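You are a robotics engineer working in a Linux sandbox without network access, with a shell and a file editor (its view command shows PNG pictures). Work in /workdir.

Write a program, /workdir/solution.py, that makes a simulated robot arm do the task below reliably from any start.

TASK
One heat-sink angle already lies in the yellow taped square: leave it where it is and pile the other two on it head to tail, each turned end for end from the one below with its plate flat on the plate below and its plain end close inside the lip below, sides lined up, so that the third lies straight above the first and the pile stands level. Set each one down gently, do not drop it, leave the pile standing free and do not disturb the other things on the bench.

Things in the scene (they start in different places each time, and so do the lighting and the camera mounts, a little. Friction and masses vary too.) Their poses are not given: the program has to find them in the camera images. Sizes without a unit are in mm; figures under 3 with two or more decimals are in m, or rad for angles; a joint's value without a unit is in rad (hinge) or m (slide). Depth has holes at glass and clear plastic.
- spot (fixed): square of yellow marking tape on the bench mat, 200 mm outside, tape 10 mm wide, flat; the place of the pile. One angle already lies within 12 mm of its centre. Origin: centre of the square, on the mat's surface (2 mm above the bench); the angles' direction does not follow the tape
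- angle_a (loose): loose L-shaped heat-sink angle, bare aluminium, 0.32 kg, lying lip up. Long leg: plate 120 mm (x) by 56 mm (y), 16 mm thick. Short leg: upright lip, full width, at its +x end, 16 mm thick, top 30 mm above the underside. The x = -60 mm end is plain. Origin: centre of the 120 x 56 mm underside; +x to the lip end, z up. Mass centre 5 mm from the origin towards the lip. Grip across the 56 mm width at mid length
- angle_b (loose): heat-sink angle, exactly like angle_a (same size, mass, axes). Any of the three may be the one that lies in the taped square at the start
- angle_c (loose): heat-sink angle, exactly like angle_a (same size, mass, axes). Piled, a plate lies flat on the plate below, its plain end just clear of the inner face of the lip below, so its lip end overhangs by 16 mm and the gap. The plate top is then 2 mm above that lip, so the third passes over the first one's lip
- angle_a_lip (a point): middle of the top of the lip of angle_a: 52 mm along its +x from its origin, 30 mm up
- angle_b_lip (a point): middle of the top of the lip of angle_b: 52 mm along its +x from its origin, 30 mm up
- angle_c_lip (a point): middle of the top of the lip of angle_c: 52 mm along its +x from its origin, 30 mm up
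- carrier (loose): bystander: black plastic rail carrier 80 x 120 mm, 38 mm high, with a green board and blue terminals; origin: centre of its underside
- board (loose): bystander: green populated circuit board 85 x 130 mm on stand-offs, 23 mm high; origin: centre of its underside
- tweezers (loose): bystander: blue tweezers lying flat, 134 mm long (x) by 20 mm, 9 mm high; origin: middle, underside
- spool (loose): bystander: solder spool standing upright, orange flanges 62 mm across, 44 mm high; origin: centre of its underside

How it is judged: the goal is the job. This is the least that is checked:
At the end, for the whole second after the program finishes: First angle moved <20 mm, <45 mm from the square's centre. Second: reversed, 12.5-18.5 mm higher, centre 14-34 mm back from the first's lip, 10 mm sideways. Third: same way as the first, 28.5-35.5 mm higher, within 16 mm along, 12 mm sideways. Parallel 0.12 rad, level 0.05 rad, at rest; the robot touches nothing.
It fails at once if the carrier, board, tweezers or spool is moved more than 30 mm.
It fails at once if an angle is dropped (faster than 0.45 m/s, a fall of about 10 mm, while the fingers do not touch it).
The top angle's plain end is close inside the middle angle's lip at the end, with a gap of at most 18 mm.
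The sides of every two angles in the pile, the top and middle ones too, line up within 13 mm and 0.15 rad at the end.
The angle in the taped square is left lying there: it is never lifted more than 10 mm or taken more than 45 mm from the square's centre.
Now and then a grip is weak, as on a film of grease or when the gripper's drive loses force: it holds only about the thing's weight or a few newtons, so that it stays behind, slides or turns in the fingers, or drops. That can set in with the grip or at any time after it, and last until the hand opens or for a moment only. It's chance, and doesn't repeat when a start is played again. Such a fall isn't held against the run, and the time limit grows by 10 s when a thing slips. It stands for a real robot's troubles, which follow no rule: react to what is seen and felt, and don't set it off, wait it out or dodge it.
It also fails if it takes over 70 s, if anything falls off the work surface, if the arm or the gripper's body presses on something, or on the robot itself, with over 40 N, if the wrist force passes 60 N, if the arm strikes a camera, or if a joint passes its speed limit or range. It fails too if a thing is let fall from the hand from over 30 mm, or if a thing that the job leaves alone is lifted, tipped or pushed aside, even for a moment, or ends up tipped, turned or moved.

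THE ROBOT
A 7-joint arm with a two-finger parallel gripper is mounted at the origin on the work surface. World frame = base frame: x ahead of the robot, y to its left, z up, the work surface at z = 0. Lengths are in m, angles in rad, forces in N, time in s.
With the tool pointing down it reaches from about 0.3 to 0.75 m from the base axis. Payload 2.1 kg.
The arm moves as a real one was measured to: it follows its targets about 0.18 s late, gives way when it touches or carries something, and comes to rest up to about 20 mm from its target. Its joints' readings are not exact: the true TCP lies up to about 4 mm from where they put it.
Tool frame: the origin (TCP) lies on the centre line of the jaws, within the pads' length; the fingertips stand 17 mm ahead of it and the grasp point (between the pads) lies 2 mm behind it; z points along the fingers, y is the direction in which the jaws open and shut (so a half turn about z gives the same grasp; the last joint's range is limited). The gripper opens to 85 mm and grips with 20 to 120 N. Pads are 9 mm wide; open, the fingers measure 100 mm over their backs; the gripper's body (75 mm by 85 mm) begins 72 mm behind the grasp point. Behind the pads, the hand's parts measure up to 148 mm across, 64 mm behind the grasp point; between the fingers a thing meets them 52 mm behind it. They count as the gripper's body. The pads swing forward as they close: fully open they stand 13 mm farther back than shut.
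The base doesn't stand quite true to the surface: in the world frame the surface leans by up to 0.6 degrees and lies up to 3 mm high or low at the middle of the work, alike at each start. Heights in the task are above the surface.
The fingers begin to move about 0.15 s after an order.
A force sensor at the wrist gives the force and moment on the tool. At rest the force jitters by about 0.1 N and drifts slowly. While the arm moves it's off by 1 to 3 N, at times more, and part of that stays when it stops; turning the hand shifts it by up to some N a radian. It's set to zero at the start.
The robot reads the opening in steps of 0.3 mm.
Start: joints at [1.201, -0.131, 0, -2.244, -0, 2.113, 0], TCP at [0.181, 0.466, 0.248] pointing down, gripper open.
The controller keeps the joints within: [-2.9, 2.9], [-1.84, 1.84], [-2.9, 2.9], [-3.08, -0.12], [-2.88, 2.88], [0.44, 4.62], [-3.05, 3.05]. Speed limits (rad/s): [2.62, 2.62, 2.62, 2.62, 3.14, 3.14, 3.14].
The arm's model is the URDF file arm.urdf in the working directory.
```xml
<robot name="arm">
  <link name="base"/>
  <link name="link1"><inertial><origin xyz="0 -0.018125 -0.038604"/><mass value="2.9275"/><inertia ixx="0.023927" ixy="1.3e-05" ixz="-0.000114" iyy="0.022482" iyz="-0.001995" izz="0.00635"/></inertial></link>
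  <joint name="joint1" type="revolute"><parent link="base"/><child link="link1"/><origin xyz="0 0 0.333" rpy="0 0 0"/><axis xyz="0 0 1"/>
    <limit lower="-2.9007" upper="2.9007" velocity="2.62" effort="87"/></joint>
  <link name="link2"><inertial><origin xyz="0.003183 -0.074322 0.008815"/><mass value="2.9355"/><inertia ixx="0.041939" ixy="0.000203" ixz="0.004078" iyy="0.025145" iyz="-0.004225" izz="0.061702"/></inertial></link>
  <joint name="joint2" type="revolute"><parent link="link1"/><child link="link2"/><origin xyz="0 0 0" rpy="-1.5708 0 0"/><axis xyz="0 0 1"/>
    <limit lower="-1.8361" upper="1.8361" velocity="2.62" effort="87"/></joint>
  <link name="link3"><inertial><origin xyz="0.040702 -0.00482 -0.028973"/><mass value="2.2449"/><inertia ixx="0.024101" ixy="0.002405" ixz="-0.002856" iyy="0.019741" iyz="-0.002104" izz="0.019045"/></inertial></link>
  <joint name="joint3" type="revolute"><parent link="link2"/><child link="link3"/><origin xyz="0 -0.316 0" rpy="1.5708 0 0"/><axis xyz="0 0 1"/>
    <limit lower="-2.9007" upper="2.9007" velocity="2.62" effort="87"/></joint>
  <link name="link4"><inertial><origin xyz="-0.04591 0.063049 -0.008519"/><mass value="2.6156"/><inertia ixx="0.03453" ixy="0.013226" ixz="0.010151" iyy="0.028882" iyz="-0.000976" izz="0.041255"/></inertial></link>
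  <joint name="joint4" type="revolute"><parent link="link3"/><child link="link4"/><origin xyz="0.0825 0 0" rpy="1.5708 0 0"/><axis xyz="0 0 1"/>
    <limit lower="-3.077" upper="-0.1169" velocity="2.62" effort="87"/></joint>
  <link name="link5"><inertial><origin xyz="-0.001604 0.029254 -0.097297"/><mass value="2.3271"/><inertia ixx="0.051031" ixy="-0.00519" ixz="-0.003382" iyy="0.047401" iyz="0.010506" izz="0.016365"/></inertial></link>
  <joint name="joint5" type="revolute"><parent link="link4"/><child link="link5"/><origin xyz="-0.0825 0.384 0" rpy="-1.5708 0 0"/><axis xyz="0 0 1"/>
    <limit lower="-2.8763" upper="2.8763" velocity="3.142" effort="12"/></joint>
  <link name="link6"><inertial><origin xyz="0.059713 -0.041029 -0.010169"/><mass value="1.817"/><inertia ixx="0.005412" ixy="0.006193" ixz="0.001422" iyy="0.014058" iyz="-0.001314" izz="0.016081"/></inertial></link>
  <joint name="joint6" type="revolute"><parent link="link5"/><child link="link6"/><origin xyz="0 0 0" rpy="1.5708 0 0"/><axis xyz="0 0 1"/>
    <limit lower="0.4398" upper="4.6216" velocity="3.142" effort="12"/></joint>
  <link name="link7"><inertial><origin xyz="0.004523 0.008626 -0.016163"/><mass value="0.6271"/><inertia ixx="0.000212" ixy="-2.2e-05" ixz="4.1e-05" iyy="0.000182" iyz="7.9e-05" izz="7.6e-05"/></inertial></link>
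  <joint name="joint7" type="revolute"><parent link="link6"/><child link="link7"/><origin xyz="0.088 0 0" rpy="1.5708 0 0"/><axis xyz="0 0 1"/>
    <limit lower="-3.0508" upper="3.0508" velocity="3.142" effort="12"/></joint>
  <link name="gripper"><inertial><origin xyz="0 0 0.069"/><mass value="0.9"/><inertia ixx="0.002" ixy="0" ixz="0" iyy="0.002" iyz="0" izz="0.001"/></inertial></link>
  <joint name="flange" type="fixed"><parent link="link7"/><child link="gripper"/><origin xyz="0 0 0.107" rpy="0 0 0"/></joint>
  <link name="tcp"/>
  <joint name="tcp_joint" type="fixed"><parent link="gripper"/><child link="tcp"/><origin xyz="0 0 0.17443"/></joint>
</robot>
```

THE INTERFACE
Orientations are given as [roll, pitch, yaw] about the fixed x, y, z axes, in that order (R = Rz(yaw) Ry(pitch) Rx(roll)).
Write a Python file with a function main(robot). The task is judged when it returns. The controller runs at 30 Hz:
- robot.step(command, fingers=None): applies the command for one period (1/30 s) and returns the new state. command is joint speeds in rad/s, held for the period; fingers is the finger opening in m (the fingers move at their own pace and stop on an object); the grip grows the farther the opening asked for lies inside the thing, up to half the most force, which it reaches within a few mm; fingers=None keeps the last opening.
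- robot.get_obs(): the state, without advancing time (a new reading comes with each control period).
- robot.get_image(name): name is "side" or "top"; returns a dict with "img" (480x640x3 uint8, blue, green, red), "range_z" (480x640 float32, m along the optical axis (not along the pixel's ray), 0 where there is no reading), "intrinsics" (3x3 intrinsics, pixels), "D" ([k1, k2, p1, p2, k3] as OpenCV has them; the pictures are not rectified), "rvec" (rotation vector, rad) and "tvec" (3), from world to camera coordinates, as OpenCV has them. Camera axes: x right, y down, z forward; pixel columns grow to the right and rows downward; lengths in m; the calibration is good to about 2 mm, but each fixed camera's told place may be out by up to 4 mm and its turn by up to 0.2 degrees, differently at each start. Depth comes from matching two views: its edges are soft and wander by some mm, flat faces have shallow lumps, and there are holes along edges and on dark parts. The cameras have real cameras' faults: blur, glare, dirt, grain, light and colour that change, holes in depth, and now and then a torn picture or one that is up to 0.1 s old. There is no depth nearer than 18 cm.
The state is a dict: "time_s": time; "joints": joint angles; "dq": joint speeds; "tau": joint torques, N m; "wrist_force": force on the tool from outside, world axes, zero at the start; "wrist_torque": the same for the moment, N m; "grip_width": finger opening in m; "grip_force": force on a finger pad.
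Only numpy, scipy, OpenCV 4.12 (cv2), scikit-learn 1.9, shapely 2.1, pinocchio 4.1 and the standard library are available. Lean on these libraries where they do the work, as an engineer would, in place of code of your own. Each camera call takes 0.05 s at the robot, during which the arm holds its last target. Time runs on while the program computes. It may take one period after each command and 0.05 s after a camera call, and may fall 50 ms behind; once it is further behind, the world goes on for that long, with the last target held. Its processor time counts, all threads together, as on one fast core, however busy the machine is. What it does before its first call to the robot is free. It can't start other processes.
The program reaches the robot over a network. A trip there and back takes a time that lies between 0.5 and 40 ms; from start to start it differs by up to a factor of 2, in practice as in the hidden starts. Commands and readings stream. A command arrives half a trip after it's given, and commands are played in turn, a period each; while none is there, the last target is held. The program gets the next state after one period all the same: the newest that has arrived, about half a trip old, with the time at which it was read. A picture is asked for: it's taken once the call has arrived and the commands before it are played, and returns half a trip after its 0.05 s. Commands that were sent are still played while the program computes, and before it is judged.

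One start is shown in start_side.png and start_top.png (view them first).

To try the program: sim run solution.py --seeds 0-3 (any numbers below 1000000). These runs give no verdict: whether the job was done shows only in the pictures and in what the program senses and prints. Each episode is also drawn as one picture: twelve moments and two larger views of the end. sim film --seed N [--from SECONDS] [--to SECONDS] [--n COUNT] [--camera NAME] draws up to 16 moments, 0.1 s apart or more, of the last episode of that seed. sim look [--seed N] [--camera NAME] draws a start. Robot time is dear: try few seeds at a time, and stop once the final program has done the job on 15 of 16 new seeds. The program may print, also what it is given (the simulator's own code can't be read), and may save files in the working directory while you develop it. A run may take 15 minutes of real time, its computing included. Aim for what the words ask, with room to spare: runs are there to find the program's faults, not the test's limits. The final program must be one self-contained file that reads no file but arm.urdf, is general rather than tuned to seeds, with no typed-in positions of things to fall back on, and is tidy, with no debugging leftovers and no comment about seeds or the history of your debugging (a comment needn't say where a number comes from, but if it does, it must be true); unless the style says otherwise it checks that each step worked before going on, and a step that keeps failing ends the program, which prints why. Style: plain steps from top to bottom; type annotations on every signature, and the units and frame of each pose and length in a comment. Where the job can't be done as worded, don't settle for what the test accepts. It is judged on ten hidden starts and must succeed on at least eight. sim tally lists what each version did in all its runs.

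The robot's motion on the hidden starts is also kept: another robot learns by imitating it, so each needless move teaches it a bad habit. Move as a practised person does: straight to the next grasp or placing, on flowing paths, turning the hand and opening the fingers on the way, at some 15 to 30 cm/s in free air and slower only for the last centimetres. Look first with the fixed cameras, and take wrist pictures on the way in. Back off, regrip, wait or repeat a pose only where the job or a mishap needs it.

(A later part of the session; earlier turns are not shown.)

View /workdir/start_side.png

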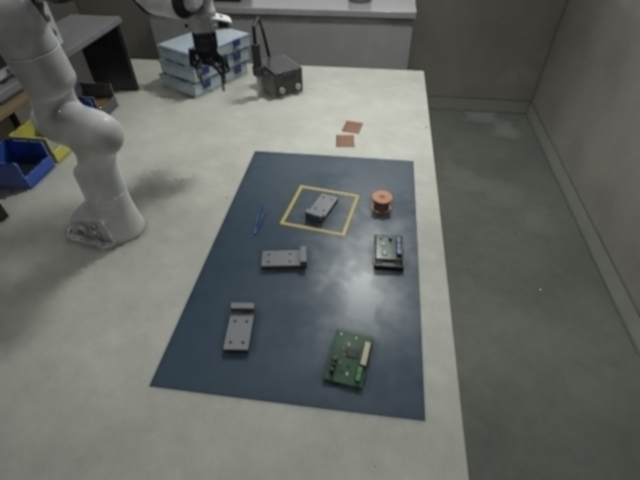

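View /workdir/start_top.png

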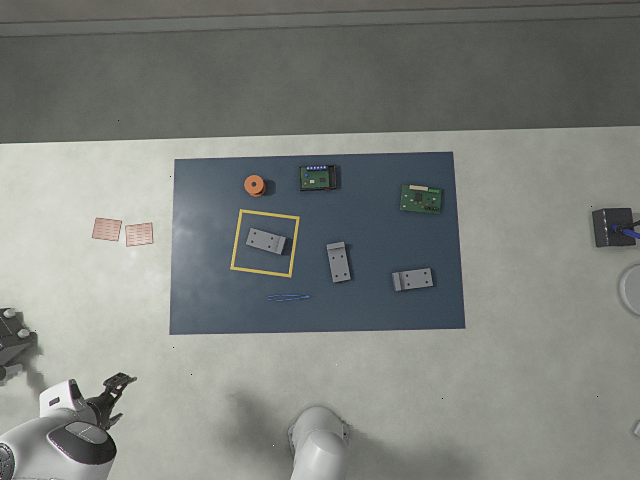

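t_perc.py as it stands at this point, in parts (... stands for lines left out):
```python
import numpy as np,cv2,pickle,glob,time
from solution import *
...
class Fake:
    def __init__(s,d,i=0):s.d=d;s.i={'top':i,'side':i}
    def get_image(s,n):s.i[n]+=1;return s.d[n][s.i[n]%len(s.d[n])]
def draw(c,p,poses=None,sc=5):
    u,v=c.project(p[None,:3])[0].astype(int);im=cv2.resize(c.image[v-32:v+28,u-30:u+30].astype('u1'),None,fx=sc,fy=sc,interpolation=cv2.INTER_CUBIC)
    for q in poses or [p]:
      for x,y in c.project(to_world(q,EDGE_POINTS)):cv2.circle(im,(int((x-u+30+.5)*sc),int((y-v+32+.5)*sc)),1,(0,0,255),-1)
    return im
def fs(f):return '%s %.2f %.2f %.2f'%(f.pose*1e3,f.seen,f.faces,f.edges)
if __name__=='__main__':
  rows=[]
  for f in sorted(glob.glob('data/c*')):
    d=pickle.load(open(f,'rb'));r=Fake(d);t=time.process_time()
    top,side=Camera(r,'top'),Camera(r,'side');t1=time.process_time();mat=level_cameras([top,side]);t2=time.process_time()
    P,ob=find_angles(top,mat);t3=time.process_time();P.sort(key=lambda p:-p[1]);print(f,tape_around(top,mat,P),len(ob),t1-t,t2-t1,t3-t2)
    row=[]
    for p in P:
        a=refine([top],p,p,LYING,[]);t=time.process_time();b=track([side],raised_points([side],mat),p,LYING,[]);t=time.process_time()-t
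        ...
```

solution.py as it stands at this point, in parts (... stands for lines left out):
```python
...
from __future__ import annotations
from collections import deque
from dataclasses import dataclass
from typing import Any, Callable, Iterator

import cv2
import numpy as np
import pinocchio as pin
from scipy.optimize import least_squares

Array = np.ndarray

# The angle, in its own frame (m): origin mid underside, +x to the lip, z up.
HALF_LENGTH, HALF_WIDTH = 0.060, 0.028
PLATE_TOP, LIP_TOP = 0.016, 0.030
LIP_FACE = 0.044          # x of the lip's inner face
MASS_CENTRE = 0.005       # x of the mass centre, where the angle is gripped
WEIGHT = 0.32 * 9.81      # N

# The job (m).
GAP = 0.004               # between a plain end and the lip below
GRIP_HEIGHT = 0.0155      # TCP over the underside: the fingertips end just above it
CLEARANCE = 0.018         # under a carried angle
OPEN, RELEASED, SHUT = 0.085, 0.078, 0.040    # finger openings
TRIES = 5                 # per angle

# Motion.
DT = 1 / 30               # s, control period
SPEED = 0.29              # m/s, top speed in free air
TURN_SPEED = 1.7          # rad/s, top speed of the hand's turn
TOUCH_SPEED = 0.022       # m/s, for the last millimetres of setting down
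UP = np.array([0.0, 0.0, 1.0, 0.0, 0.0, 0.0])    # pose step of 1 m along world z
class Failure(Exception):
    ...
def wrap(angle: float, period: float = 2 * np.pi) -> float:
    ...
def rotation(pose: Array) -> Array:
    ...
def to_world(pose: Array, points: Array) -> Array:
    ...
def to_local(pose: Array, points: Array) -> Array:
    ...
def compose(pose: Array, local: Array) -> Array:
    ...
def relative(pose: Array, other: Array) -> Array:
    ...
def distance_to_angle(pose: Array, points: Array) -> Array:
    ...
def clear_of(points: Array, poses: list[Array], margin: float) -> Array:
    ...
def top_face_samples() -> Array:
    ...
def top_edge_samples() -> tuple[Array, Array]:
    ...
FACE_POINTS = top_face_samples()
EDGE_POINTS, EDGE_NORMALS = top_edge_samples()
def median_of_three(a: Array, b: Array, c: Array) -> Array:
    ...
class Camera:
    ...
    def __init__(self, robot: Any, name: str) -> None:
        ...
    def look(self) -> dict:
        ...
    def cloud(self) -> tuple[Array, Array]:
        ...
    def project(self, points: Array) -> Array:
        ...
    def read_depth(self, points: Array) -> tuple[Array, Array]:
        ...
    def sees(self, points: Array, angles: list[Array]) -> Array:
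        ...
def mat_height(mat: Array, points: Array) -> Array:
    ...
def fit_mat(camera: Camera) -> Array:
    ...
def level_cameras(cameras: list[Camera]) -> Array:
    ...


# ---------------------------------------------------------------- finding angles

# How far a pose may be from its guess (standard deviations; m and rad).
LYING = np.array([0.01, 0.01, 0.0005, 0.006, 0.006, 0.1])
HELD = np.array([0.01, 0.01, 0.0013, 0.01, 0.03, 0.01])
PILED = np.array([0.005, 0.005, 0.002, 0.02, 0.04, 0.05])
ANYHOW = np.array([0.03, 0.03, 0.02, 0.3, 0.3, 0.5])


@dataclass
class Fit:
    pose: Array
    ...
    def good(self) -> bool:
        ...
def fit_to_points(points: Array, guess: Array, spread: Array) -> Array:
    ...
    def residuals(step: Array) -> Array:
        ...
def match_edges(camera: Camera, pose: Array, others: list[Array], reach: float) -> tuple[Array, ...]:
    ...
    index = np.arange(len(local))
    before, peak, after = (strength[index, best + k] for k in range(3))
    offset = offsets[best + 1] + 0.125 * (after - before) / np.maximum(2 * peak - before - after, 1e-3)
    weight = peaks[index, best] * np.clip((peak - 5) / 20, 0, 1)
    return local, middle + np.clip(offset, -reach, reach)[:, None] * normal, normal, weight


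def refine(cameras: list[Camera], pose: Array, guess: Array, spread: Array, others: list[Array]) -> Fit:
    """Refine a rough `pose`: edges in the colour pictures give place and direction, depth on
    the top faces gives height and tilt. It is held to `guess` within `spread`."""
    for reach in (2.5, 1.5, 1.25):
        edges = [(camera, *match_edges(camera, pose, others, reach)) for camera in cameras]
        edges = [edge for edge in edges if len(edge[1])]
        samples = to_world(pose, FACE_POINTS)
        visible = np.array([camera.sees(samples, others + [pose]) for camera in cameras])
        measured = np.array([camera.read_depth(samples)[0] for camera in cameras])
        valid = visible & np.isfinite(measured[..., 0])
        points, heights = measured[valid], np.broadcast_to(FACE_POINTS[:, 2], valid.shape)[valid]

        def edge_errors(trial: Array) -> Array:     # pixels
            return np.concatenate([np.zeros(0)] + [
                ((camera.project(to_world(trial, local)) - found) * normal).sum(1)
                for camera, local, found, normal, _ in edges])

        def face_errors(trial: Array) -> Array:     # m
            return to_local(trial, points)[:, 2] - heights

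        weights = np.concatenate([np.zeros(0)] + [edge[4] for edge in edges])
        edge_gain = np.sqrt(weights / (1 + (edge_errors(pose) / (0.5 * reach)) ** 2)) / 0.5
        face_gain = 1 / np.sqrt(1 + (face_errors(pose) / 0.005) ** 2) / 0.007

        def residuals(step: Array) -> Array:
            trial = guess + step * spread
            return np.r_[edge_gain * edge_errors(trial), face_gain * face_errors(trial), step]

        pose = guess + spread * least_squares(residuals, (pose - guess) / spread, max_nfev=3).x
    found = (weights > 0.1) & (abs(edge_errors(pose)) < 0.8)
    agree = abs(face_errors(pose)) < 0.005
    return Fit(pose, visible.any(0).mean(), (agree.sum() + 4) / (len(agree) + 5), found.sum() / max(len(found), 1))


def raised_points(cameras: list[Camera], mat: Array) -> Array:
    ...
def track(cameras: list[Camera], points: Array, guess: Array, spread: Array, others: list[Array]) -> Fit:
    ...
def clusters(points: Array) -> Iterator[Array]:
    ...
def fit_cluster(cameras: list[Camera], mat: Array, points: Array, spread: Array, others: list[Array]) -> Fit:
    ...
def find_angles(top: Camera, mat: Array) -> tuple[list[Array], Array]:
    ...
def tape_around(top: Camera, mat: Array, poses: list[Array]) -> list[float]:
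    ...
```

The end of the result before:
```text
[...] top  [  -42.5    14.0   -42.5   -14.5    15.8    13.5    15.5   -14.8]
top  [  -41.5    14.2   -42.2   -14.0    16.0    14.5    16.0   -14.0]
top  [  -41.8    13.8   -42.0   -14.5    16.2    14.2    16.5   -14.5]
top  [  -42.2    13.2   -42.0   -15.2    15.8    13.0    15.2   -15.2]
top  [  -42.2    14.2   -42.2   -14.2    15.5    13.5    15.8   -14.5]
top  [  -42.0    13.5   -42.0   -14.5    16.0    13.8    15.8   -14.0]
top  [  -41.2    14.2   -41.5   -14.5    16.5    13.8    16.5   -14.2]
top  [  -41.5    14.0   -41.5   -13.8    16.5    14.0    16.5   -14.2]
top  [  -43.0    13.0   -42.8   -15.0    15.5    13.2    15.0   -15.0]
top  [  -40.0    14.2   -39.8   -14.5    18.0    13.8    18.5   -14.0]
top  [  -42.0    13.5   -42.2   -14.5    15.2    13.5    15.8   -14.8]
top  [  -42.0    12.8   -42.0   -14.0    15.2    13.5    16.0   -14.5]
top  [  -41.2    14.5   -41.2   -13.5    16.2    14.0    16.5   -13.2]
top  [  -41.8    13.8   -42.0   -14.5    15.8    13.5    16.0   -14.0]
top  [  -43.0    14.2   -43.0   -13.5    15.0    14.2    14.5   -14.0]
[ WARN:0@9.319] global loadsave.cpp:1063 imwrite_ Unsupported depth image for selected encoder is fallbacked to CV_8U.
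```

```bash
cd /workdir; python - <<'E'
s=open('solution.py').read()
s=s.replace('''WEIGHT = 0.32 * 9.81      # N
''','''HOLES = np.array([(x, y, PLATE_TOP) for x in (-0.042, 0.016) for y in (-0.014, 0.014)])    # measured in pictures
WEIGHT = 0.32 * 9.81      # N
''')
s=s.replace('''def refine(cameras''','''def match_holes(camera: Camera, pose: Array, others: list[Array], reach: float) -> tuple[Array, ...]:
    """Like match_edges, for the dark spots of the plate's holes; each counts once per picture axis."""
    expected = camera.project(to_world(pose, HOLES))
    grid = np.dstack(np.meshgrid(*2 * [np.arange(-6, 6.1, 0.25)]))     # pixels from the expected place
    distance = np.linalg.norm(grid, axis=2)
    found, weight = expected.copy(), np.zeros(len(HOLES))
    for i in np.flatnonzero(camera.sees(to_world(pose, HOLES), others + [pose])):
        patch = cv2.remap(camera.image, (expected[i] + grid).astype(np.float32), None, cv2.INTER_CUBIC).mean(2)
        (yy, xy), (_, xx) = (np.gradient(g, 0.25) for g in np.gradient(cv2.GaussianBlur(patch, (0, 0), 3.5), 0.25))
        hollow = (xx + yy) / 2 - np.hypot((xx - yy) / 2, xy)          # least curvature: nil along an edge
        best = np.argmax(np.where(distance <= reach, hollow, -np.inf))
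        if distance.flat[best] < reach - 0.3:
            found[i] += grid.reshape(-1, 2)[best]
            weight[i] = 3 * np.clip((hollow.flat[best] - 0.7) / 1.5, 0, 1)
    return HOLES.repeat(2, 0), found.repeat(2, 0), np.tile(np.eye(2), (len(HOLES), 1)), weight.repeat(2)


def refine(cameras''')
s=s.replace('''        edges = [(camera, *match_edges(camera, pose, others, reach)) for camera in cameras]
''','''        edges = [(camera, *match(camera, pose, others, reach))
                 for camera in cameras for match in (match_edges, match_holes)]
''')
s=s.replace('''    return HOLES.repeat(2, 0), found.repeat(2, 0), np.tile(np.eye(2), (len(HOLES), 1)), weight.repeat(2)
''','''    rows = np.flatnonzero(weight).repeat(2)
    return HOLES[rows], found[rows], np.tile(np.eye(2), (len(rows) // 2, 1)), weight[rows]
''')
s+='''

def survey(robot: Any) -> Scene:
    """Look with both cameras; find the angles and tell which lies in the taped square."""
    top, side = cameras = [Camera(robot, "top"), Camera(robot, "side")]
    mat = level_cameras(cameras)
    for _ in range(3):
        poses, bystanders = find_angles(top, mat)
        tape = tape_around(top, mat, poses)
        if len(poses) == 3 and max(tape) > 0.5:
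            break
        top.look()
    else:
        raise Failure(f"can't see three angles with one in the taped square (found {len(poses)})")
    first = poses.pop(int(np.argmax(tape)))
    poses = [first] + sorted(poses, key=lambda pose: np.linalg.norm(pose[:2] - first[:2]))

    # Shift the cameras until they agree on the angles, above all on the first.
    points = raised_points([side], mat)
    fits = [track([side], points, pose, LYING, []) for pose in poses]
    weights = np.array([3, 1, 0.5]) * [fit.edges * fit.good for fit in fits]
    if not weights.any():
        raise Failure("the side camera can't make out the angles")
    mismatch = np.average([fit.pose - pose for fit, pose in zip(fits, poses)], axis=0, weights=weights)
    shift = np.r_[mismatch[:2] / 2, np.zeros(4)]
    top.centre += shift[:3]
    side.centre -= shift[:3]
    return Scene(top, side, mat, [levelled(pose + shift) for pose in poses], bystanders + shift[:3])


def levelled(pose: Array) -> Array:
    """The pose without roll or pitch where they are too small to be told from noise."""
    return np.r_[pose[:3], np.where(abs(pose[3:5]) > 0.05, pose[3:5], 0), pose[5]]


@dataclass
class Scene:
    top: Camera
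    side: Camera
    mat: Array              # plane, see mat_height
    angles: list[Array]     # poses as last known, in the order of the pile from the bottom
    bystanders: Array       # world points (m)

    def others(self, level: int) -> list[Array]:
        return self.angles[:level] + self.angles[level + 1:]

    def update(self, cameras: list[Camera], levels: range) -> bool:
        """Measure the given angles in the latest pictures; False if one is not where it was."""
        points = raised_points(cameras, self.mat)
        in_place = True
        for level in levels:
            fit = track(cameras, points, self.angles[level], PILED if level else LYING, self.others(level))
            if fit.good:
                self.angles[level] = levelled(fit.pose)
            elif fit.seen > 0.3 and fit.faces < 0.6:
                in_place = False
        return in_place

    def search(self, level: int) -> bool:
        """Find an angle anew, wherever and however it lies, and measure the others again."""
        cameras = [self.top, self.side]
        for camera in cameras:
            camera.look()
        points = clear_of(raised_points(cameras, self.mat), self.others(level), 0.008)
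        points = points[points[:, 2] - mat_height(self.mat, points) < 0.085]
        points = points[np.linalg.norm(points[:, :2] - self.angles[level][:2], axis=1) < 0.25]
        points = points[KDTree(self.bystanders[:, :2]).query(points[:, :2], distance_upper_bound=0.01)[0] > 0.01]
        fits = [fit_cluster(cameras, self.mat, group, ANYHOW, self.others(level)) for group in clusters(points)]
        fits = [fit for fit in fits if fit.good and fit.seen > 0.6]
        if not fits:
            return False
        self.angles[level] = levelled(max(fits, key=lambda fit: fit.faces * fit.edges).pose)
        self.update(cameras, range(level))
        self.update(cameras, range(level + 1, 3))
        return True

    def seat(self, level: int) -> Array:
        """The pose at which an angle belongs on the one below."""
        below = self.angles[level - 1] * [1, 1, 0, 0, 0, 1]
        gap, sideways, turn = GAP, 0.0, np.pi
        if level == 2:      # come straight above the first, as far as the second allows
            first = relative(below, self.angles[0])
            gap = np.clip(LIP_FACE - HALF_LENGTH - first[0], GAP - 0.001, GAP + 0.002)
            sideways, turn = first[1] / 2, np.pi + wrap(first[5] - np.pi) / 2
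        height = self.angles[0][2] + level * PLATE_TOP
        return compose(below, np.array([LIP_FACE - HALF_LENGTH - gap, sideways, height, 0, 0, turn]))

    def seated(self, level: int) -> bool:
        """Whether an angle lies flat, reversed and lined up close inside the lip below."""
        x, y, _, _, _, yaw = relative(self.angles[level - 1], self.angles[level])
        gap = LIP_FACE - HALF_LENGTH - x
        rise = self.angles[level][2] - self.angles[0][2] - level * PLATE_TOP
        return bool(-0.003 < gap < 0.010 and abs(y) < 0.006 and abs(wrap(yaw - np.pi)) < 0.06
                    and abs(rise) < 0.0045 and abs(self.angles[level][3:5]).max() < 0.07)

    def highest(self, start: Array, goal: Array, angles: list[Array]) -> float:
        """World z (m) of the highest thing near the way between two poses."""
        points = np.vstack([self.bystanders] + [to_world(pose, EDGE_POINTS) for pose in angles])
        way = np.linspace(start[:2], goal[:2], 30)
        near = KDTree(way).query(points[:, :2])[0] < 0.085
        return float(points[near, 2].max(initial=mat_height(self.mat, start)))


# ---------------------------------------------------------------- the arm

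START_JOINTS = np.array([1.201, -0.131, 0, -2.244, 0, 2.113, 0])
JOINT_SPEEDS = 0.8 * np.array([2.62, 2.62, 2.62, 2.62, 3.14, 3.14, 3.14])
WRIST_RANGE = 2.85        # rad either way, of the last joint
# The arm acts as springs and dampers at the joints and at the flange, pulling towards its
# target against friction. The values are fitted to logged moves (N, m, rad, s).
JOINT_SPRING, FLANGE_SPRING = np.array([40, 30, 50, 25, 35, 25, 10]), np.repeat([400, 15], 3)
JOINT_DAMPER, FLANGE_DAMPER = np.array([4.7, 6.5, 5.7, 5.7, 3.3, 2.2, 1.05]), np.repeat([37, 2], 3)
FRICTION = np.array([0.75, 1.1, 0.65, 1.0, 0.55, 0.57, 0.5])
TORQUE_BIAS = np.array([-0.39, -1.55, -0.29, 1.02, 0, 0.1, 0])
ROTOR_INERTIA = np.array([0.07, 0.24, 0.1, 0.13, 0.06, 0.07, 0.05])
LAG = 5                   # periods from planning a pose to reading it back
FLIP = np.diag([1.0, -1.0, -1.0])     # tool frame to hand frame

# A stroke is a pose step, its start time (s) and its duration (s). Strokes overlap and add up.
Stroke = tuple[Array, float, float]


def progress(time: float, duration: float) -> float:
    """Share of a stroke done after `time`: smooth ramps, with steady speed between them."""
    ramp = min(0.55, duration / 2)

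    def ramped(t: float) -> float:
        return t - ramp / 2 if t > ramp else max(t / 2 - ramp / (2 * np.pi) * np.sin(np.pi * t / ramp), 0) * (t > 0)

    return (ramped(time) - ramped(time - duration + ramp)) / (duration - ramp)


def stroke_time(step: Array) -> float:
    """Duration (s) of a stroke at the usual pace."""
    steady = max(np.linalg.norm(step[:3]) / SPEED, abs(step[3:]).max() / TURN_SPEED)
    return steady + 0.55 if steady > 0.55 else max(2 * np.sqrt(0.55 * steady), 0.2)


class Arm:
    """Makes the hand follow planned poses closely, in spite of the arm's softness and friction."""

    def __init__(self, robot: Any) -> None:
        self.robot = robot
        self.model = pin.buildModelFromUrdf("arm.urdf")
        self.data = self.model.createData()
        self.tcp, self.flange = self.model.getFrameId("tcp"), self.model.getFrameId("gripper")
        self.state = robot.get_obs()
        self.target = START_JOINTS.copy()                   # the controller's joint target
        self.plan = deque([np.array(self.state["joints"])] * LAG, LAG)      # latest planned joints
        self.forces = deque([np.zeros(3)] * 6, 6)           # latest wrist forces, world axes
        self.pose = self.measured()                         # planned hand pose; its yaw is not wrapped
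        self.trim = np.zeros(7)                             # N m, integrated from the joint errors
        self.load = 0.0                                     # N, weight in the hand
        self.fingers = OPEN

    def placement(self, joints: Array) -> tuple[Array, Array]:
        """World position (m) and rotation of the hand frame."""
        pin.framesForwardKinematics(self.model, self.data, joints)
        frame = self.data.oMf[self.tcp]
        return frame.translation.copy(), frame.rotation @ FLIP

    def jacobian(self, joints: Array, frame: int) -> Array:
        return pin.computeFrameJacobian(self.model, self.data, joints, frame, pin.LOCAL_WORLD_ALIGNED)

    def measured(self) -> Array:
        """The hand's pose by the joint readings."""
        position, axes = self.placement(np.array(self.state["joints"]))
        return np.r_[position, pin.rpy.matrixToRpy(axes)]

    def force(self, periods: int = 2) -> Array:
        """Wrist force (N, world axes), averaged over the last periods."""
        return np.mean(list(self.forces)[-periods:], axis=0)

    def holds(self) -> bool:
        return abs(self.state["grip_width"] - 2 * HALF_WIDTH) < 0.008

    def solve(self, pose: Array) -> Array:
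        """Joints for a hand pose near the planned one; the third joint stays put."""
        joints, free = self.plan[-1].copy(), [0, 1, 3, 4, 5, 6]
        for _ in range(3):
            position, axes = self.placement(joints)
            error = np.r_[pose[:3] - position, pin.log3(rotation(pose) @ axes.T)]
            joints[free] += np.linalg.solve(self.jacobian(joints, self.tcp)[:, free], error)
        if (joints < self.model.lowerPositionLimit + 0.05).any() or (joints > self.model.upperPositionLimit - 0.05).any():
            raise Failure("the hand can't reach its goal")
        return joints

    def step(self, pose: Array) -> None:
        """One period: lead the target so far that the springs give the torque that the plan needs."""
        error = self.plan[1] - self.state["joints"]
        self.plan.append(self.solve(pose))
        self.pose = pose
        before, joints, after = list(self.plan)[-3:]
        speed, acceleration = (after - before) / (2 * DT), (after - 2 * joints + before) / DT ** 2
        jacobian = self.jacobian(joints, self.flange)
        spring = np.diag(JOINT_SPRING) + jacobian.T * FLANGE_SPRING @ jacobian
        damper = np.diag(JOINT_DAMPER) + jacobian.T * FLANGE_DAMPER @ jacobian
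        self.trim = np.clip(self.trim + KI * DT * spring @ error, -FRICTION, FRICTION)
        torque = (pin.rnea(self.model, self.data, joints, speed, acceleration)
                  - pin.computeGeneralizedGravity(self.model, self.data, joints)
                  + ROTOR_INERTIA * acceleration + damper @ speed + self.load * jacobian[2]
                  + FRICTION * np.tanh((speed + LAM * error) / V0) + TORQUE_BIAS + self.trim)
        command = np.clip((joints + np.linalg.solve(spring, torque) - self.target) / DT, -JOINT_SPEEDS, JOINT_SPEEDS)
        self.target += command * DT
        self.state = self.robot.step(command, self.fingers)
        self.forces.append(np.array(self.state["wrist_force"]))

    def hold(self, periods: int, until: Callable[[], bool] = lambda: False) -> None:
        for _ in range(periods):
            if until():
                return
            self.step(self.pose)

    def play(self, strokes: list[Stroke], stop: Callable[[], bool]) -> bool:
        """Run the strokes from the planned pose; True if done, False if braked because of `stop`."""
        origin, end = self.pose, max(start + duration for _, start, duration in strokes)
        time, pace, brake = 0.0, 1.0, 0.0
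        while time < end and pace > 0:
            time += pace * DT
            pose = origin + sum(step * progress(time - start, duration) for step, start, duration in strokes)
            speed = (np.linalg.norm((pose - self.pose)[:3]) + 0.15 * abs(pose - self.pose)[5]) / DT
            self.step(pose)
            if not brake and stop():
                brake = 0.04 / max(speed, 0.04)
            pace -= brake
        return not brake

    def travel(self, goal: Array, height: float, stop: Callable[[], bool] = lambda: False) -> bool:
        """One flowing move to the pose `goal`, crossing over with the TCP no lower than world z `height` (m).

        It also stops if the hand bumps into something.
        """
        rise, fall = (height - self.pose[2]) * UP, (goal[2] - height) * UP
        across = (goal - self.pose) * (1 - UP)
        if rise[2] < 0:
            across, rise = across + rise, 0 * UP
        start = 0.5 * stroke_time(rise) * rise.any()
        end = max(start + stroke_time(across), stroke_time(rise))
        strokes = [(rise, 0.0, stroke_time(rise)), (across, start, stroke_time(across))]
        if fall.any():
            slowly = 1.25 * stroke_time(fall)
            strokes.append((fall, max(end - 0.55 * slowly, start), slowly))
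        calm = self.force(6)
        return self.play(strokes, lambda: stop() or np.linalg.norm(self.force() - calm) > 12)

    def rise(self, height: float) -> None:
        """Straight up until the TCP is at world z `height` (m)."""
        step = max(height - self.pose[2], 0) * UP
        self.play([(step, 0.0, stroke_time(step))], lambda: False)

    def let_go(self) -> None:
        """Stop pressing and open the fingers."""
        self.fingers = RELEASED
        self.hold(4)
        self.load = 0.0
        step = np.clip(self.measured()[2] - self.pose[2], 0, 0.02) * UP
        self.play([(step, 0.0, 0.2)], lambda: False)
        self.hold(20, lambda: self.state["grip_width"] > 0.070)
        if self.state["grip_width"] < 0.070:
            raise Failure("the fingers don't open")
        self.fingers = OPEN


KI, LAM, V0 = 1.0, 6.0, 0.015


# ---------------------------------------------------------------- the steps

def plan_grasp(arm: Arm, scene: Scene, level: int) -> tuple[Array, float]:
    """Hand pose and finger opening (m) to take an angle so that the hand has least to turn."""
    angle, seat = scene.angles[level], scene.seat(level)

    def room(grip: tuple[float, float]) -> float:
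        """Free space (m) around the open fingertips, as far as it matters."""
        along, opening = grip
        tips = to_world(angle, np.array([(along + x, side * (opening / 2 + 0.004), 0.012)
                                         for x in (-0.008, 0.008) for side in (-1, 1)]))
        return min(0.009, KDTree(scene.bystanders).query(tips)[0].min(),
                   *(distance_to_angle(other, tips).min() for other in scene.others(level)))

    along, opening = max(((MASS_CENTRE + shift, opening) for shift in (0, -0.015, 0.015, -0.03, 0.03)
                          for opening in (OPEN, 0.072)), key=room)
    options = []
    for half_turns in range(-2, 3):
        grasp = compose(angle, np.array([along, 0, GRIP_HEIGHT, 0, 0, half_turns * np.pi]))
        grasp[5] = angle[5] + half_turns * np.pi + wrap(grasp[5] - angle[5], np.pi)
        if abs(grasp[5] - np.arctan2(grasp[1], grasp[0])) < WRIST_RANGE:
            end_yaw = reachable_yaw(seat, grasp[5] + wrap(seat[5] - angle[5]))
            options.append((abs(grasp[5] - arm.pose[5]) + 2 * abs(end_yaw - grasp[5]), grasp))
    return min(options, key=lambda option: option[0])[1], opening


def reachable_yaw(pose: Array, yaw: float) -> float:
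    """`yaw` (rad), or the same a full turn away if the last joint can't give it at the place of `pose`."""
    wrist = yaw - np.arctan2(pose[1], pose[0])
    return yaw - 2 * np.pi * np.sign(wrist) if abs(wrist) > max(WRIST_RANGE, 2 * np.pi - abs(wrist)) else yaw


def hand_for(arm: Arm, angle: Array, hand: Array, goal: Array) -> Array:
    """The hand pose that brings an angle to `goal`, given the poses of the angle and the hand that holds it."""
    pose = compose(goal, relative(angle, hand))
    pose[5] = reachable_yaw(pose, arm.pose[5] + wrap(pose[5] - arm.pose[5]))
    return pose


def take(arm: Arm, scene: Scene, level: int) -> bool:
    """Go to an angle and grip it. While the fingers close, check the pile that it is to go on."""
    grasp, arm.fingers = plan_grasp(arm, scene, level)
    height = max(scene.highest(arm.pose, grasp, scene.angles) + 0.035, grasp[2] + 0.045)
    if not arm.travel(grasp, height):
        return False
    arm.fingers = SHUT
    arm.hold(LAG + 2)
    if level == 2:
        scene.top.look()
        if not scene.update([scene.top], range(1, 2)):
            return False
    arm.hold(25, lambda: arm.state["grip_force"] > 30)
    arm.hold(2)
    return arm.holds() and arm.state["grip_force"] > 30


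def carry(arm: Arm, scene: Scene, level: int, goal: Array) -> bool:
    """Bring the gripped angle to just above the pose `goal`; False if it is lost on the way."""
    hand = arm.measured()
    in_hand = relative(hand, scene.angles[level])
    in_hand[[1, 3, 5]] = 0, 0, np.pi * round(in_hand[5] / np.pi)       # the jaws centre and square it
    above = hand_for(arm, compose(hand, in_hand), hand, goal)
    above[2] += max(scene.highest(hand, goal, scene.others(level)), scene.angles[level][2]) + CLEARANCE - goal[2]
    arm.load = WEIGHT
    arrived = arm.travel(above, above[2], lambda: not arm.holds())
    arm.hold(LAG + 1)
    scene.angles[level] = compose(arm.measured(), in_hand)
    return arrived and arm.holds()


def measure_in_hand(scene: Scene, level: int) -> bool:
    """See with the side camera where the carried angle really is; False if it has turned too far in the fingers."""
    expected, others = scene.angles[level], scene.others(level)
    for _ in range(2):
        scene.side.look()
        points = raised_points([scene.side], scene.mat)
        points = points[abs(to_local(expected, points)[:, 0] - MASS_CENTRE) > 0.016]       # not the fingers
        fit = track([scene.side], points, expected, HELD, others)
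        if fit.faces < 0.9:
            slipped = track([scene.side], points, expected, SLIPPED, others)
            fit = slipped if slipped.good and slipped.faces > fit.faces + 0.05 else fit
        if fit.good:
            scene.angles[level] = np.r_[fit.pose[:3], expected[3], levelled(fit.pose)[4], expected[5]]
            return abs(fit.pose[4]) < 0.4
    return False


def lower(arm: Arm, goal: Array, press: float) -> bool:
    """Go down to the hand pose `goal`, ever slower, until the wrist feels `press` (N) more from below.

    True if that happens where it should and the angle is still in the hand.
    """
    step = goal - arm.pose
    hanging = arm.force(6)[2]
    duration = 1.4 * stroke_time(step[2] * UP)
    creep = 0.035     # m, of which the last 0.02 lie below the goal
    strokes = [(step * (1 - UP), 0.0, max(0.55 * duration, stroke_time(step * (1 - UP)))),
               ((step[2] + creep - 0.02) * UP, 0.1, duration),
               (-creep * UP, 0.1, creep / TOUCH_SPEED + 0.55)]
    touched = not arm.play(strokes, lambda: not arm.holds() or arm.force()[2] - hanging > press)
    return touched and arm.holds() and arm.measured()[2] - goal[2] < 0.005


def place(arm: Arm, scene: Scene, level: int, spare: Array) -> bool:
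    """Carry the gripped angle to the pile and set it down. If it sits badly in the fingers or
    won't go in, set it down on the mat at the pose `spare` instead. True if it is on the pile."""
    seat = scene.seat(level)
    if not carry(arm, scene, level, seat):
        return False
    hover = arm.pose
    for extra_gap in (0.0, 0.003):
        if not measure_in_hand(scene, level):
            break
        goal = compose(seat, np.array([extra_gap, 0, 0, 0, 0, 0]))
        in_hand = relative(arm.measured(), scene.angles[level])
        if lower(arm, hand_for(arm, scene.angles[level], arm.measured(), goal), 2.5):
            scene.angles[level] = goal
            return True
        if not arm.holds():
            return False
        print("the angle did not come down flat; lifting it")
        arm.rise(hover[2])
        arm.hold(LAG + 1)
        scene.angles[level] = compose(arm.measured(), in_hand)
    if arm.holds() and carry(arm, scene, level, spare):
        lower(arm, hand_for(arm, scene.angles[level], arm.measured(), spare), 10.0)
    return False


def find_again(arm: Arm, scene: Scene, level: int, aside: Array) -> None:
    """After a mishap, lift the hand and find the angle; go to the pose `aside` if the arm hides it."""
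    arm.rise(float(mat_height(scene.mat, arm.pose)) + 0.13)
    arm.hold(LAG)
    if scene.search(level):
        return
    arm.travel(aside, aside[2])
    arm.hold(LAG)
    if not (scene.search(level) or scene.search(level)):
        raise Failure("can't find the angle lying lip up")


def build_pile(robot: Any) -> None:
    arm = Arm(robot)
    scene = survey(robot)
    aside, spare = arm.pose, list(scene.angles)     # start poses of the hand and the angles

    for _ in range(TRIES):
        level = 2 if scene.seated(1) else 1
        gripped = take(arm, scene, level)
        if level == 2 and not scene.seated(1):
            print("the second angle lies badly; going back to it")
            arm.let_go()
            continue

        placed = gripped and place(arm, scene, level, spare[level])
        if arm.holds():
            arm.let_go()
        arm.load, arm.fingers = 0.0, OPEN

        if placed and level == 2:
            arm.rise(arm.pose[2] + 0.09)
            scene.side.look()
            placed = scene.update([scene.side], range(2, 3))
        if not placed:
            print(f"angle {level + 1} is not where it should be; looking for it")
            find_again(arm, scene, level, aside)
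        if scene.seated(1) and scene.seated(2):
            return
    raise Failure(f"the pile is not right after {TRIES} grips")


def main(robot: Any) -> None:
    try:
        build_pile(robot)
        print("the pile stands")
    except Failure as failure:
        print(f"stopped: {failure}")
'''
s=s.replace("TRIES = 5                 # per angle","TRIES = 8                 # grips in all")
s=s.replace("from scipy.optimize import least_squares\n","from scipy.optimize import least_squares\nfrom scipy.spatial import KDTree\n")
s=s.replace("PILED = np","SLIPPED = np.array([0.01, 0.01, 0.006, 0.01, 0.3, 0.01])\nPILED = np")
open('solution.py','w').write(s)
E
cat > t_arm.py <<'E'
import numpy as np,pinocchio as pin,solution as S
from solution import *
np.set_printoptions(precision=1,suppress=True,linewidth=200)
class Sim:
    def __init__(s,delay,fs,seed):
        r=np.random.default_rng(seed);s.m=pin.buildModelFromUrdf('arm.urdf');s.d=s.m.createData();s.q=START_JOINTS.copy();s.v=np.zeros(7);s.c=s.q.copy();s.h=[s.c.copy()]*2000;s.n=delay;s.load=0
        s.F=FRICTION*(1+fs*r.uniform(-1,1,7));s.b=TORQUE_BIAS*(1+fs*r.uniform(-1,1,7));s.cmd=[];s.err=[]
    def get_obs(s):return dict(joints=s.q.copy(),wrist_force=np.zeros(3),grip_width=.055,grip_force=60)
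    def step(s,u,f):
        s.cmd.append(u);h=DT/10
        J=pin.computeFrameJacobian(s.m,s.d,s.q,s.m.getFrameId('gripper'),pin.LOCAL_WORLD_ALIGNED)
        K=np.diag(JOINT_SPRING)+J.T*FLANGE_SPRING@J;D=np.diag(JOINT_DAMPER)+J.T*FLANGE_DAMPER@J
        M=pin.crba(s.m,s.d,s.q);M=np.triu(M)+np.triu(M,1).T+np.diag(ROTOR_INERTIA);Mi=np.linalg.inv(M);fr=np.zeros(7)
        for i in range(10):
            s.c=s.c+u*h;s.h.append(s.c)
            t=K@(s.h[-1-s.n]-s.q)-D@s.v-s.b-s.load*J[2]-pin.rnea(s.m,s.d,s.q,s.v,np.zeros(7))+pin.computeGeneralizedGravity(s.m,s.d,s.q)
            v=s.v+h*Mi@(t+fr)
            for it in range(4):
              for j in range(7):
                n=np.clip(fr[j]-v[j]/(h*Mi[j,j]),-s.F[j],s.F[j]);v+=h*Mi[:,j]*(n-fr[j]);fr[j]=n
            s.v=v;s.q=s.q+v*h
        return s.get_obs()
def run(delay,fs,seed):
    r=Sim(delay,fs,seed);a=Arm(r);E=[];P=[];old=a.step
    def st(p):
        old(p);P.append(p);E.append((a.measured()-P[max(len(P)-4,0)])[:3]*1e3)
    a.step=st;out=[]
    a.travel(np.array([.57,-.05,.016,0,0,.3]),.065);a.hold(7);out.append(np.linalg.norm(E[-1]));a.hold(6);a.load=WEIGHT;r.load=3.5
    a.travel(np.array([.54,.21,.065,0,0,-1.5]),.065);a.hold(6);out.append(np.linalg.norm(E[-1]));n=len(E)
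    g=a.pose+[.005,-.004,-.032,0,0,0];lower(a,g,2.5);k=[i for i in range(n,len(E)) if -.003<P[i-3][2]-g[2]<.014];out.append(np.linalg.norm(np.array(E)[k,:2],axis=1).max());out.append(abs(np.array(E)[k,2]).max())
    out.append(np.linalg.norm(E,axis=1).max());out.append(100*np.diff(r.cmd,axis=0).std());return out
if __name__=='__main__':
  for S.KI,S.LAM,S.V0 in[(1,6,.015),(0,6,.015),(1,3,.015),(1,3,.008),(2,3,.015),(1,12,.015),(1,0,.008),(.5,4,.01),(1,4,.025)]:
    print(S.KI,S.LAM,S.V0,*[np.mean([run(dl,.2,s) for s in range(3)],0) for dl in(17,21,27)])
E
export OMP_NUM_THREADS=1 OPENBLAS_NUM_THREADS=1; python t_arm.py; python t_perc.py | cut -c1-170
```

```text
1 6 0.015 [2.2 2.1 0.8 0.7 4.2 6.4] [0.8 0.8 0.9 0.1 2.2 6.1] [2.3 2.5 1.3 1.2 5.1 8.1]
0 6 0.015 [1.3 1.  1.4 1.3 4.6 6.7] [1.3 1.  1.4 0.6 2.6 6.2] [1.2 1.1 1.3 0.8 6.2 6.2]
1 3 0.015 [2.6 2.4 0.9 0.6 4.2 6.3] [0.8 1.1 1.  0.1 2.  6.2] [2.7 3.  1.5 1.2 5.1 6.7]
1 3 0.008 [2.2 2.2 0.8 0.6 4.1 8.7] [0.3 1.  0.8 0.1 1.8 8.6] [2.4 2.8 1.3 1.2 5.1 8.9]
2 3 0.015 [2.2 2.4 1.2 0.7 3.9 6.3] [0.8 1.  1.2 0.7 2.3 6.2] [2.4 3.  0.8 1.4 4.8 6.9]
1 12 0.015 [1.8 1.8 0.6 0.8 4.2 6.8] [0.4 0.3 0.7 0.1 1.9 6.5] [2.  2.1 1.2 1.  5.2 8.5]
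1 0 0.008 [2.8 2.7 1.2 0.5 4.1 8.8] [0.3 1.3 0.9 0.3 2.  8.8] [3.2 3.4 1.5 1.2 5.4 8.8]
0.5 4 0.01 [2.2 1.3 0.9 0.7 4.4 8.1] [0.7 1.  0.8 0.2 1.9 7.8] [2.4 1.7 1.2 0.9 5.8 8.3]
1 4 0.025 [3.  2.5 1.2 0.7 4.2 4.9] [1.3 1.  1.3 0.2 2.4 4.8] [2.6 2.9 1.7 1.1 5.1 5.6]
data/c0_44136.pkl [1.0, 0.1875, 0.0] 2000 0.08632653000000001 0.02498858199999998 0.127279182
[  535.2   191.4    -0.8     0.3     2.3    96.2] 1.00 0.98 1.00 [   -4.9     1.0     0.2     2.4     0.9     2.3] 1.00 0.99 1.00 t0.04
[  546.5   -39.0     1.2    -0.5     2.0  1057.4] 1.00 0.99 1.00 [   -3.8    -0.1     0.3     1.8    -0.2     0.3] 1.00 0.99 1.00 t0.04
[  504.2  -261.2     2.0    -0.2     0.5 -1816.9] 1.00 0.99 1.00 [   -3.8     0.1     0.2    -1.6     2.8     2.6] 1.00 0.99 1.00 t0.04
data/c1_21505.pkl [1.0, 0.0, 0.0] 1900 0.08268010800000014 0.024615217000000023 0.1600421729999999
[  503.1   177.0    -1.7     0.0     1.6   325.7] 1.00 0.98 1.00 [    1.1     1.5     0.1     1.4     1.8   -10.6] 1.00 0.99 1.00 t0.05
[  592.2   -75.9     0.7     1.3    -2.5 -1554.4] 1.00 0.98 1.00 [   -0.1     1.8    -0.1     0.9     0.7    -7.3] 1.00 0.96 0.96 t0.05
[  498.2  -271.8     2.6    -0.1     1.7  1372.9] 1.00 0.99 0.89 [    0.7     2.7     0.1     0.9     1.4    -6.0] 1.00 0.99 1.00 t0.05
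data/c2_32090.pkl [1.0, 0.25, 0.0] 2055 0.09627922100000008 0.028151341000000052 0.12102720099999997
[  572.0   191.2     1.4     0.9    -1.3 -1921.0] 1.00 0.99 1.00 [   -0.9    -6.0    -0.2     0.6    -1.7     1.4] 0.94 0.95 0.82 t0.04
[  571.5   -21.8     2.1     0.4     0.1  1490.4] 1.00 0.99 1.00 [   -1.0    -4.7    -0.3    -1.7     0.7     0.7] 1.00 0.98 0.89 t0.04
[  545.7  -305.1     3.8    -2.1    -0.8  -225.9] 1.00 0.98 0.98 [   -0.6    -4.2     0.0     3.4     3.3     3.8] 1.00 0.98 1.00 t0.04
data/c3_10969.pkl [1.0, 0.0, 0.0] 1882 0.07854635099999996 0.04049265999999996 0.19382914000000007
[  545.1   248.5    -1.9     0.3     2.5  1732.2] 1.00 0.99 1.00 [    5.6    -8.1     0.1     0.5     0.6     1.0] 1.00 0.94 0.98 t0.04
[  567.3   -73.9    -0.5    -2.2    -1.2   -26.3] 1.00 0.99 1.00 [    4.8    -5.6    -0.2     4.5    -0.4    -5.4] 1.00 0.99 0.89 t0.03
[  483.2  -250.4     0.4     0.1    -2.3 -1541.0] 1.00 0.98 1.00 [    4.9    -5.6     0.2     0.3     2.3   -12.5] 1.00 0.99 0.76 t0.04
data/c4_23710.pkl [1.0, 0.0, 0.0] 2069 0.07607842999999992 0.028591970999999994 0.1653035759999999
[  573.8   232.0     1.7     1.0    -0.6 -1755.3] 1.00 0.98 1.00 [   -1.6    -5.7     0.1    -1.9    -1.4     2.6] 0.94 0.94 0.84 t0.04
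[  515.5   -18.6     2.6    -0.6     2.5  1142.8] 1.00 0.99 1.00 [   -1.2    -4.8    -0.0     2.3     1.7     4.0] 1.00 0.95 1.00 t0.05
[  497.4  -239.5     4.0    -2.7    -0.1   241.3] 1.00 0.99 0.98 [   -0.4    -4.7    -0.2     4.2     0.2    -1.9] 1.00 0.99 1.00 t0.05
data/c5_44394.pkl [1.0, 0.0, 0.0] 2137 0.06615358899999979 0.025620250999999872 0.135810164
[  560.8   193.0    -0.2     0.7     0.6   199.6] 1.00 0.99 1.00 [    2.9    -1.6    -0.4     2.4    -0.3    -4.1] 1.00 0.95 0.98 t0.04
[  584.6   -71.9     1.3    -2.4    -0.5  1394.5] 1.00 0.98 0.98 [    1.9    -1.7     0.2     0.7     2.0    -6.6] 1.00 0.99 1.00 t0.05
[  451.3  -241.1     2.6    -0.3    -1.9 -1323.0] 1.00 0.99 1.00 [    1.3    -0.7    -0.1     0.6    -2.7    -6.3] 1.00 0.97 0.96 t0.05
data/c6_24445.pkl [1.0, 0.0625, 0.0] 1991 0.07082106500000007 0.02272668099999997 0.16547567099999982
[  594.7   204.6    -0.9    -0.5     1.2  1131.5] 1.00 0.98 1.00 [   -3.1    -4.4    -0.7     0.1     0.9     8.3] 1.00 0.93 0.89 t0.04
[  604.4   -46.2     0.6    -1.6     1.8   -95.8] 1.00 0.98 1.00 [   -1.9    -4.8    -0.2     1.6     0.4    13.8] 1.00 0.98 0.98 t0.03
[  495.1  -252.6     1.2     0.0    -0.1 -1592.7] 1.00 0.99 0.91 [   -0.5    -4.9    -0.2    -0.9     2.4     3.4] 1.00 0.99 0.96 t0.03
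data/c7_28093.pkl [1.0, 0.0, 0.0] 1950 0.06483097500000046 0.02321998900000022 0.15286059199999968
[  557.6   245.5    -0.6     0.8    -1.0    40.0] 1.00 0.98 1.00 [   -0.3     0.7     0.4     2.0    -0.2    -4.7] 1.00 0.91 0.96 t0.04
[  595.1   -52.7     1.8     0.4    -0.4 -1720.6] 1.00 0.98 1.00 [    0.4     0.6     0.3    -0.4     1.0     0.7] 1.00 0.93 0.98 t0.03
[  476.2  -279.3     2.8     0.5     3.7  1660.7] 1.00 0.98 0.91 [   -0.2     0.5     0.0     0.1     0.4    -0.8] 1.00 0.99 0.98 t0.03
```

```bash
cd /workdir; python - <<'E'
s=open('solution.py').read()
s=s.replace("KI, LAM, V0 = 1.0, 6.0, 0.015\n\n\n","")
s=s.replace("KI * DT","TRIM_RATE * DT").replace("(speed + LAM * error) / V0","(speed + CATCH_UP * error) / SLIDING")
s=s.replace("LAG = 5 ","""SLIDING = 0.015           # rad/s, joint speed over which friction is made up for in full
CATCH_UP, TRIM_RATE = 10.0, 0.6       # 1/s, feedback on the joint errors
LAG = 5 """)
open('solution.py','w').write(s)
E
cat > dbg_tail.py <<'E'

import pickle as _pk
_main=main
def _f(p): return np.array2string(np.asarray(p)*1e3,formatter={'float':lambda x:'%.1f'%x})
def main(robot):
    G=globals();log=[];shots=[];ctx={}
    T=lambda:'%5.2f'%robot.get_obs()['time_s']
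    st=Arm.step
    def step(a,p):
        st(a,p);ctx['arm']=a;log.append(dict(a.state,x=p,qr=a.plan[-1],qc=a.target.copy(),f=a.fingers))
    Arm.step=step
    lk=Camera.look
    def look(c):
        r=lk(c);shots.append(dict(t=robot.get_obs()['time_s'],name=c.name,image=c.image.astype('u1'),depth=c.depth));return r
    Camera.look=look
    def wrapf(n,show):
        f=G[n]
        def g(*a):
            r=f(*a);show(a,r);return r
        G[n]=g
    def sv(a,r):
        ctx['s']=r;ctx['a0']=list(r.angles);print(T(),'survey',*[_f(p[[0,1,2,5]]) for p in r.angles])
    wrapf('survey',sv)
    fits=[]
    def tr(a,r):
        if 's' in ctx:
            fits.append((len(shots),[c.name for c in a[0]],a[2],a[3],a[4],r.pose))
            print(T(),'   track',[c.name for c in a[0]],_f(np.r_[relative(a[2],r.pose)]),'%.2f %.2f %.2f'%(r.seen,r.faces,r.edges))
    wrapf('track',tr)
    def fc(a,r):
        if 's' in ctx: print(T(),'   cluster',len(a[2]),_f(r.pose),'%.2f %.2f %.2f'%(r.seen,r.faces,r.edges))
    wrapf('fit_cluster',fc)
    for n in('take','carry'):wrapf(n,lambda a,r,n=n:print(T(),n,a[2],r,'err',_f((a[0].measured()-a[0].pose)[:3]),'grip %.1f %.0f'%(a[0].state['grip_width']*1e3,a[0].state['grip_force'])))
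    wrapf('lower',lambda a,r:print(T(),'lower',r,_f(relative(a[1],a[0].measured()))))
    _main(robot);print(T(),'END');n=len(log)
    a,s=ctx['arm'],ctx['s'];a.rise(.15);a.travel(np.array([.25,.5,.2,0,0,np.clip(a.pose[5],-1.2,3.)]),.2);s.top.look()
    pts=raised_points([s.top],s.mat);P=list(s.angles)
    P[2]=track([s.top],pts,P[2],PILED,P[:2]).pose
    r1,r2,r3=relative(P[0],P[1]),relative(P[1],P[2]),relative(P[0],P[2])
    print('RESULT gap1 %.1f y %.1f yaw %.0f | gap2 %.1f y %.1f yaw %.0f | 3on1'%(-16-r1[0]*1e3,r1[1]*1e3,wrap(r1[5]-np.pi)*1e3,-16-r2[0]*1e3,r2[1]*1e3,wrap(r2[5]-np.pi)*1e3),_f(r3))
    cams={c.name:{k:v for k,v in vars(c).items() if k not in('robot','rays','image','depth')} for c in(s.top,s.side)}
    _pk.dump(dict(log=log[:n],shots=shots,cams=cams,fits=fits,mat=s.mat,by=s.bystanders,a0=ctx['a0']),open('log/r_%d_%d.pkl'%tuple(np.round(ctx['a0'][0][:2]*1e3)),'wb'))
E
cat solution.py dbg_tail.py > dbg.py; sim run dbg.py --seeds 0-3
```

```text
seed 0: ran (20.97 s, 0.27 s of it while the program computed)
  peaks (forces smoothed over 0.04 s; joint_speed as a share of its limit): {'wrist_N': 9.02, 'joint_speed': 0.48}
  printed:
     0.54 survey [571.5 188.5 1.4 -1920.8] [571.0 -24.6 2.1 1489.9] [545.3 -307.9 3.7 -227.9]
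     4.14 take 1 True err [0.8 -0.4 1.4] grip 52.8 67
     6.01 carry 1 True err [0.4 0.5 -0.2] grip 52.8 67
     6.18    track ['side'] [-1.7 0.6 1.0 -2.1 0.3 7.3] 0.96 0.93 0.76
     7.32 lower True [-0.6 -0.1 0.4 -0.2 0.6 -0.0]
    11.16    track ['top'] [-0.1 -0.1 0.4 -1.5 8.6 -3.0] 1.00 0.99 0.98
    11.26 take 2 True err [0.4 -0.8 1.3] grip 52.8 67
    14.06 carry 2 True err [-0.3 0.7 -0.2] grip 52.8 67
    14.23    track ['side'] [4.1 -0.8 1.8 -2.6 -0.7 3.9] 0.85 0.92 0.78
    15.33 lower True [0.0 0.1 1.3 -1.7 -0.3 -1.4]
    16.71    track ['side'] [-0.2 1.3 0.6 -0.2 0.5 5.4] 0.94 0.95 0.75
    the pile stands
    16.71 END
    19.62    track ['top'] [-0.7 -1.0 0.2 3.1 -12.0 -7.7] 1.00 0.98 1.00
    RESULT gap1 3.9 y 0.1 yaw -3 | gap2 3.0 y -0.2 yaw -1 | 3on1 [-0.9 0.3 32.8 3.1 -12.0 -3.8]
seed 1: ran (21.54 s, 0.28 s of it while the program computed)
  peaks (forces smoothed over 0.04 s; joint_speed as a share of its limit): {'wrist_N': 8.35, 'joint_speed': 0.59}
  printed:
     0.57 survey [547.8 244.9 -2.0 1732.7] [570.0 -77.6 -0.3 -26.2] [485.9 -254.2 0.5 -1541.5]
     4.34 take 1 True err [0.3 -1.8 1.7] grip 53.1 69
     6.44 carry 1 True err [-0.0 0.4 -0.1] grip 53.1 65
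     6.62    track ['side'] [0.6 -3.2 -0.1 -3.1 -1.4 -1.7] 0.94 0.82 0.95
     6.67    track ['side'] [0.5 -3.2 -0.1 -3.0 -1.4 -1.7] 0.94 0.82 0.95
     7.84 lower True [-0.5 -0.3 0.2 -0.3 -0.0 -2.6]
    11.56    track ['top'] [0.6 -0.1 0.5 1.9 -2.1 -0.8] 1.00 0.98 1.00
    11.66 take 2 True err [1.4 -1.0 1.7] grip 53.1 68
    14.69 carry 2 True err [-0.1 0.4 -0.6] grip 53.1 66
    14.88    track ['side'] [6.1 2.7 -1.3 2.6 -8.8 1.9] 1.00 0.97 0.77
    16.11 lower True [0.5 0.0 -1.2 0.1 0.1 2.3]
    17.49    track ['side'] [-0.4 -0.1 -0.1 1.9 29.7 -6.8] 1.00 0.95 0.98
    the pile stands
    17.49 END
    20.24    track ['top'] [-0.2 0.1 0.3 -0.5 9.6 2.7] 1.00 0.98 1.00
    RESULT gap1 4.6 y 0.1 yaw -1 | gap2 4.1 y 0.0 yaw -4 | 3on1 [-0.6 0.0 32.2 -0.5 9.6 -4.4]
seed 2: ran (22.85 s, 0.31 s of it while the program computed)
  peaks (forces smoothed over 0.04 s; joint_speed as a share of its limit): {'wrist_N': 9.97, 'joint_speed': 0.44}
  printed:
     0.53 survey [532.9 191.7 -0.9 96.8] [544.3 -38.7 1.0 1058.6] [501.8 -261.1 1.9 -1816.0]
     4.13 take 1 True err [0.6 -0.4 1.4] grip 52.8 67
     6.47 carry 1 True err [-0.5 0.3 -0.7] grip 52.8 67
     6.64    track ['side'] [-4.6 -1.2 0.4 -6.4 13.5 0.4] 0.79 0.88 0.87
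     6.69    track ['side'] [-4.6 -0.9 0.6 -6.0 15.0 -0.2] 0.79 0.89 0.90
     7.62 lower False [0.0 -0.5 5.6 0.3 0.3 4.1]
    the angle did not come down flat; lifting it
     8.49    track ['side'] [-0.0 1.3 -3.3 -4.7 -19.1 2.4] 0.85 0.77 0.95
     8.49    track ['side'] [0.1 -0.8 -5.1 -4.8 -15.2 2.2] 0.83 0.83 0.95
     9.66 lower True [-0.2 -0.3 0.7 0.6 1.4 3.4]
    13.22    track ['top'] [-0.6 0.2 0.1 1.5 -8.8 14.0] 1.00 0.98 1.00
    13.32 take 2 True err [0.2 -0.9 1.2] grip 52.8 68
    16.02 carry 2 True err [-0.0 0.6 -0.3] grip 52.8 67
    16.19    track ['side'] [6.6 2.4 0.2 6.9 -9.8 1.2] 0.82 0.78 0.85
    16.25    track ['side'] [6.7 2.3 0.3 7.0 -12.6 0.5] 0.82 0.78 0.85
    17.38 lower True [-0.1 -0.9 0.5 0.1 -0.6 0.6]
    18.75    track ['side'] [0.5 0.8 0.3 -0.8 -25.3 -0.5] 1.00 0.94 0.87
    the pile stands
    18.75 END
    21.55    track ['top'] [-0.4 -0.5 -0.3 1.7 10.6 8.3] 1.00 0.99 1.00
    RESULT gap1 6.4 y -0.2 yaw 14 | gap2 6.1 y -0.2 yaw 1 | 3on1 [-0.3 0.3 32.0 1.7 10.6 14.8]
seed 3: ran (20.82 s, 0.16 s of it while the program computed)
  peaks (forces smoothed over 0.04 s; joint_speed as a share of its limit): {'wrist_N': 9.25, 'joint_speed': 0.6}
  printed:
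     0.49 survey [503.6 177.9 -1.7 324.7] [592.6 -75.1 0.8 -1554.6] [498.6 -271.0 2.5 1373.6]
     4.33 take 1 True err [0.8 -0.4 1.4] grip 52.8 66
     6.33 carry 1 True err [0.6 0.6 0.3] grip 52.8 67
     6.49    track ['side'] [1.4 3.5 1.7 -3.1 -18.8 0.5] 0.87 0.89 0.84
     6.49    track ['side'] [1.6 4.6 2.5 -3.1 -24.8 1.9] 0.87 0.90 0.84
     7.76 lower True [1.8 -0.2 1.4 0.2 -6.5 -0.2]
    11.30    track ['top'] [-1.7 -1.6 0.1 -0.1 -4.3 -4.6] 1.00 0.99 1.00
    11.40 take 2 True err [0.1 -0.5 0.9] grip 52.8 68
    14.03 carry 2 True err [0.5 0.7 -0.1] grip 52.8 67
    14.21    track ['side'] [-1.6 -2.7 -0.1 -1.1 16.3 -3.1] 0.87 0.88 0.82
    14.21    track ['side'] [-1.7 -2.6 -0.2 -1.3 21.7 -2.2] 0.87 0.86 0.84
    15.34 lower True [0.7 -0.2 1.1 0.1 -1.8 0.6]
    16.72    track ['side'] [1.4 0.3 1.4 20.2 2.4 -0.6] 1.00 0.98 0.82
    the pile stands
    16.72 END
    19.52    track ['top'] [-0.6 0.8 -1.2 -0.8 3.5 1.2] 1.00 0.98 1.00
    RESULT gap1 2.3 y 1.6 yaw -5 | gap2 3.9 y -0.3 yaw 3 | 3on1 [1.6 1.8 32.3 -0.8 3.5 -1.7]
seed 0 drawn, picture: /workdir/pics/film_15_0.png
seed 1 drawn, picture: /workdir/pics/film_15_1.png
seed 2 drawn, picture: /workdir/pics/film_15_2.png
seed 3 drawn, picture: /workdir/pics/film_15_3.png
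4 run
```

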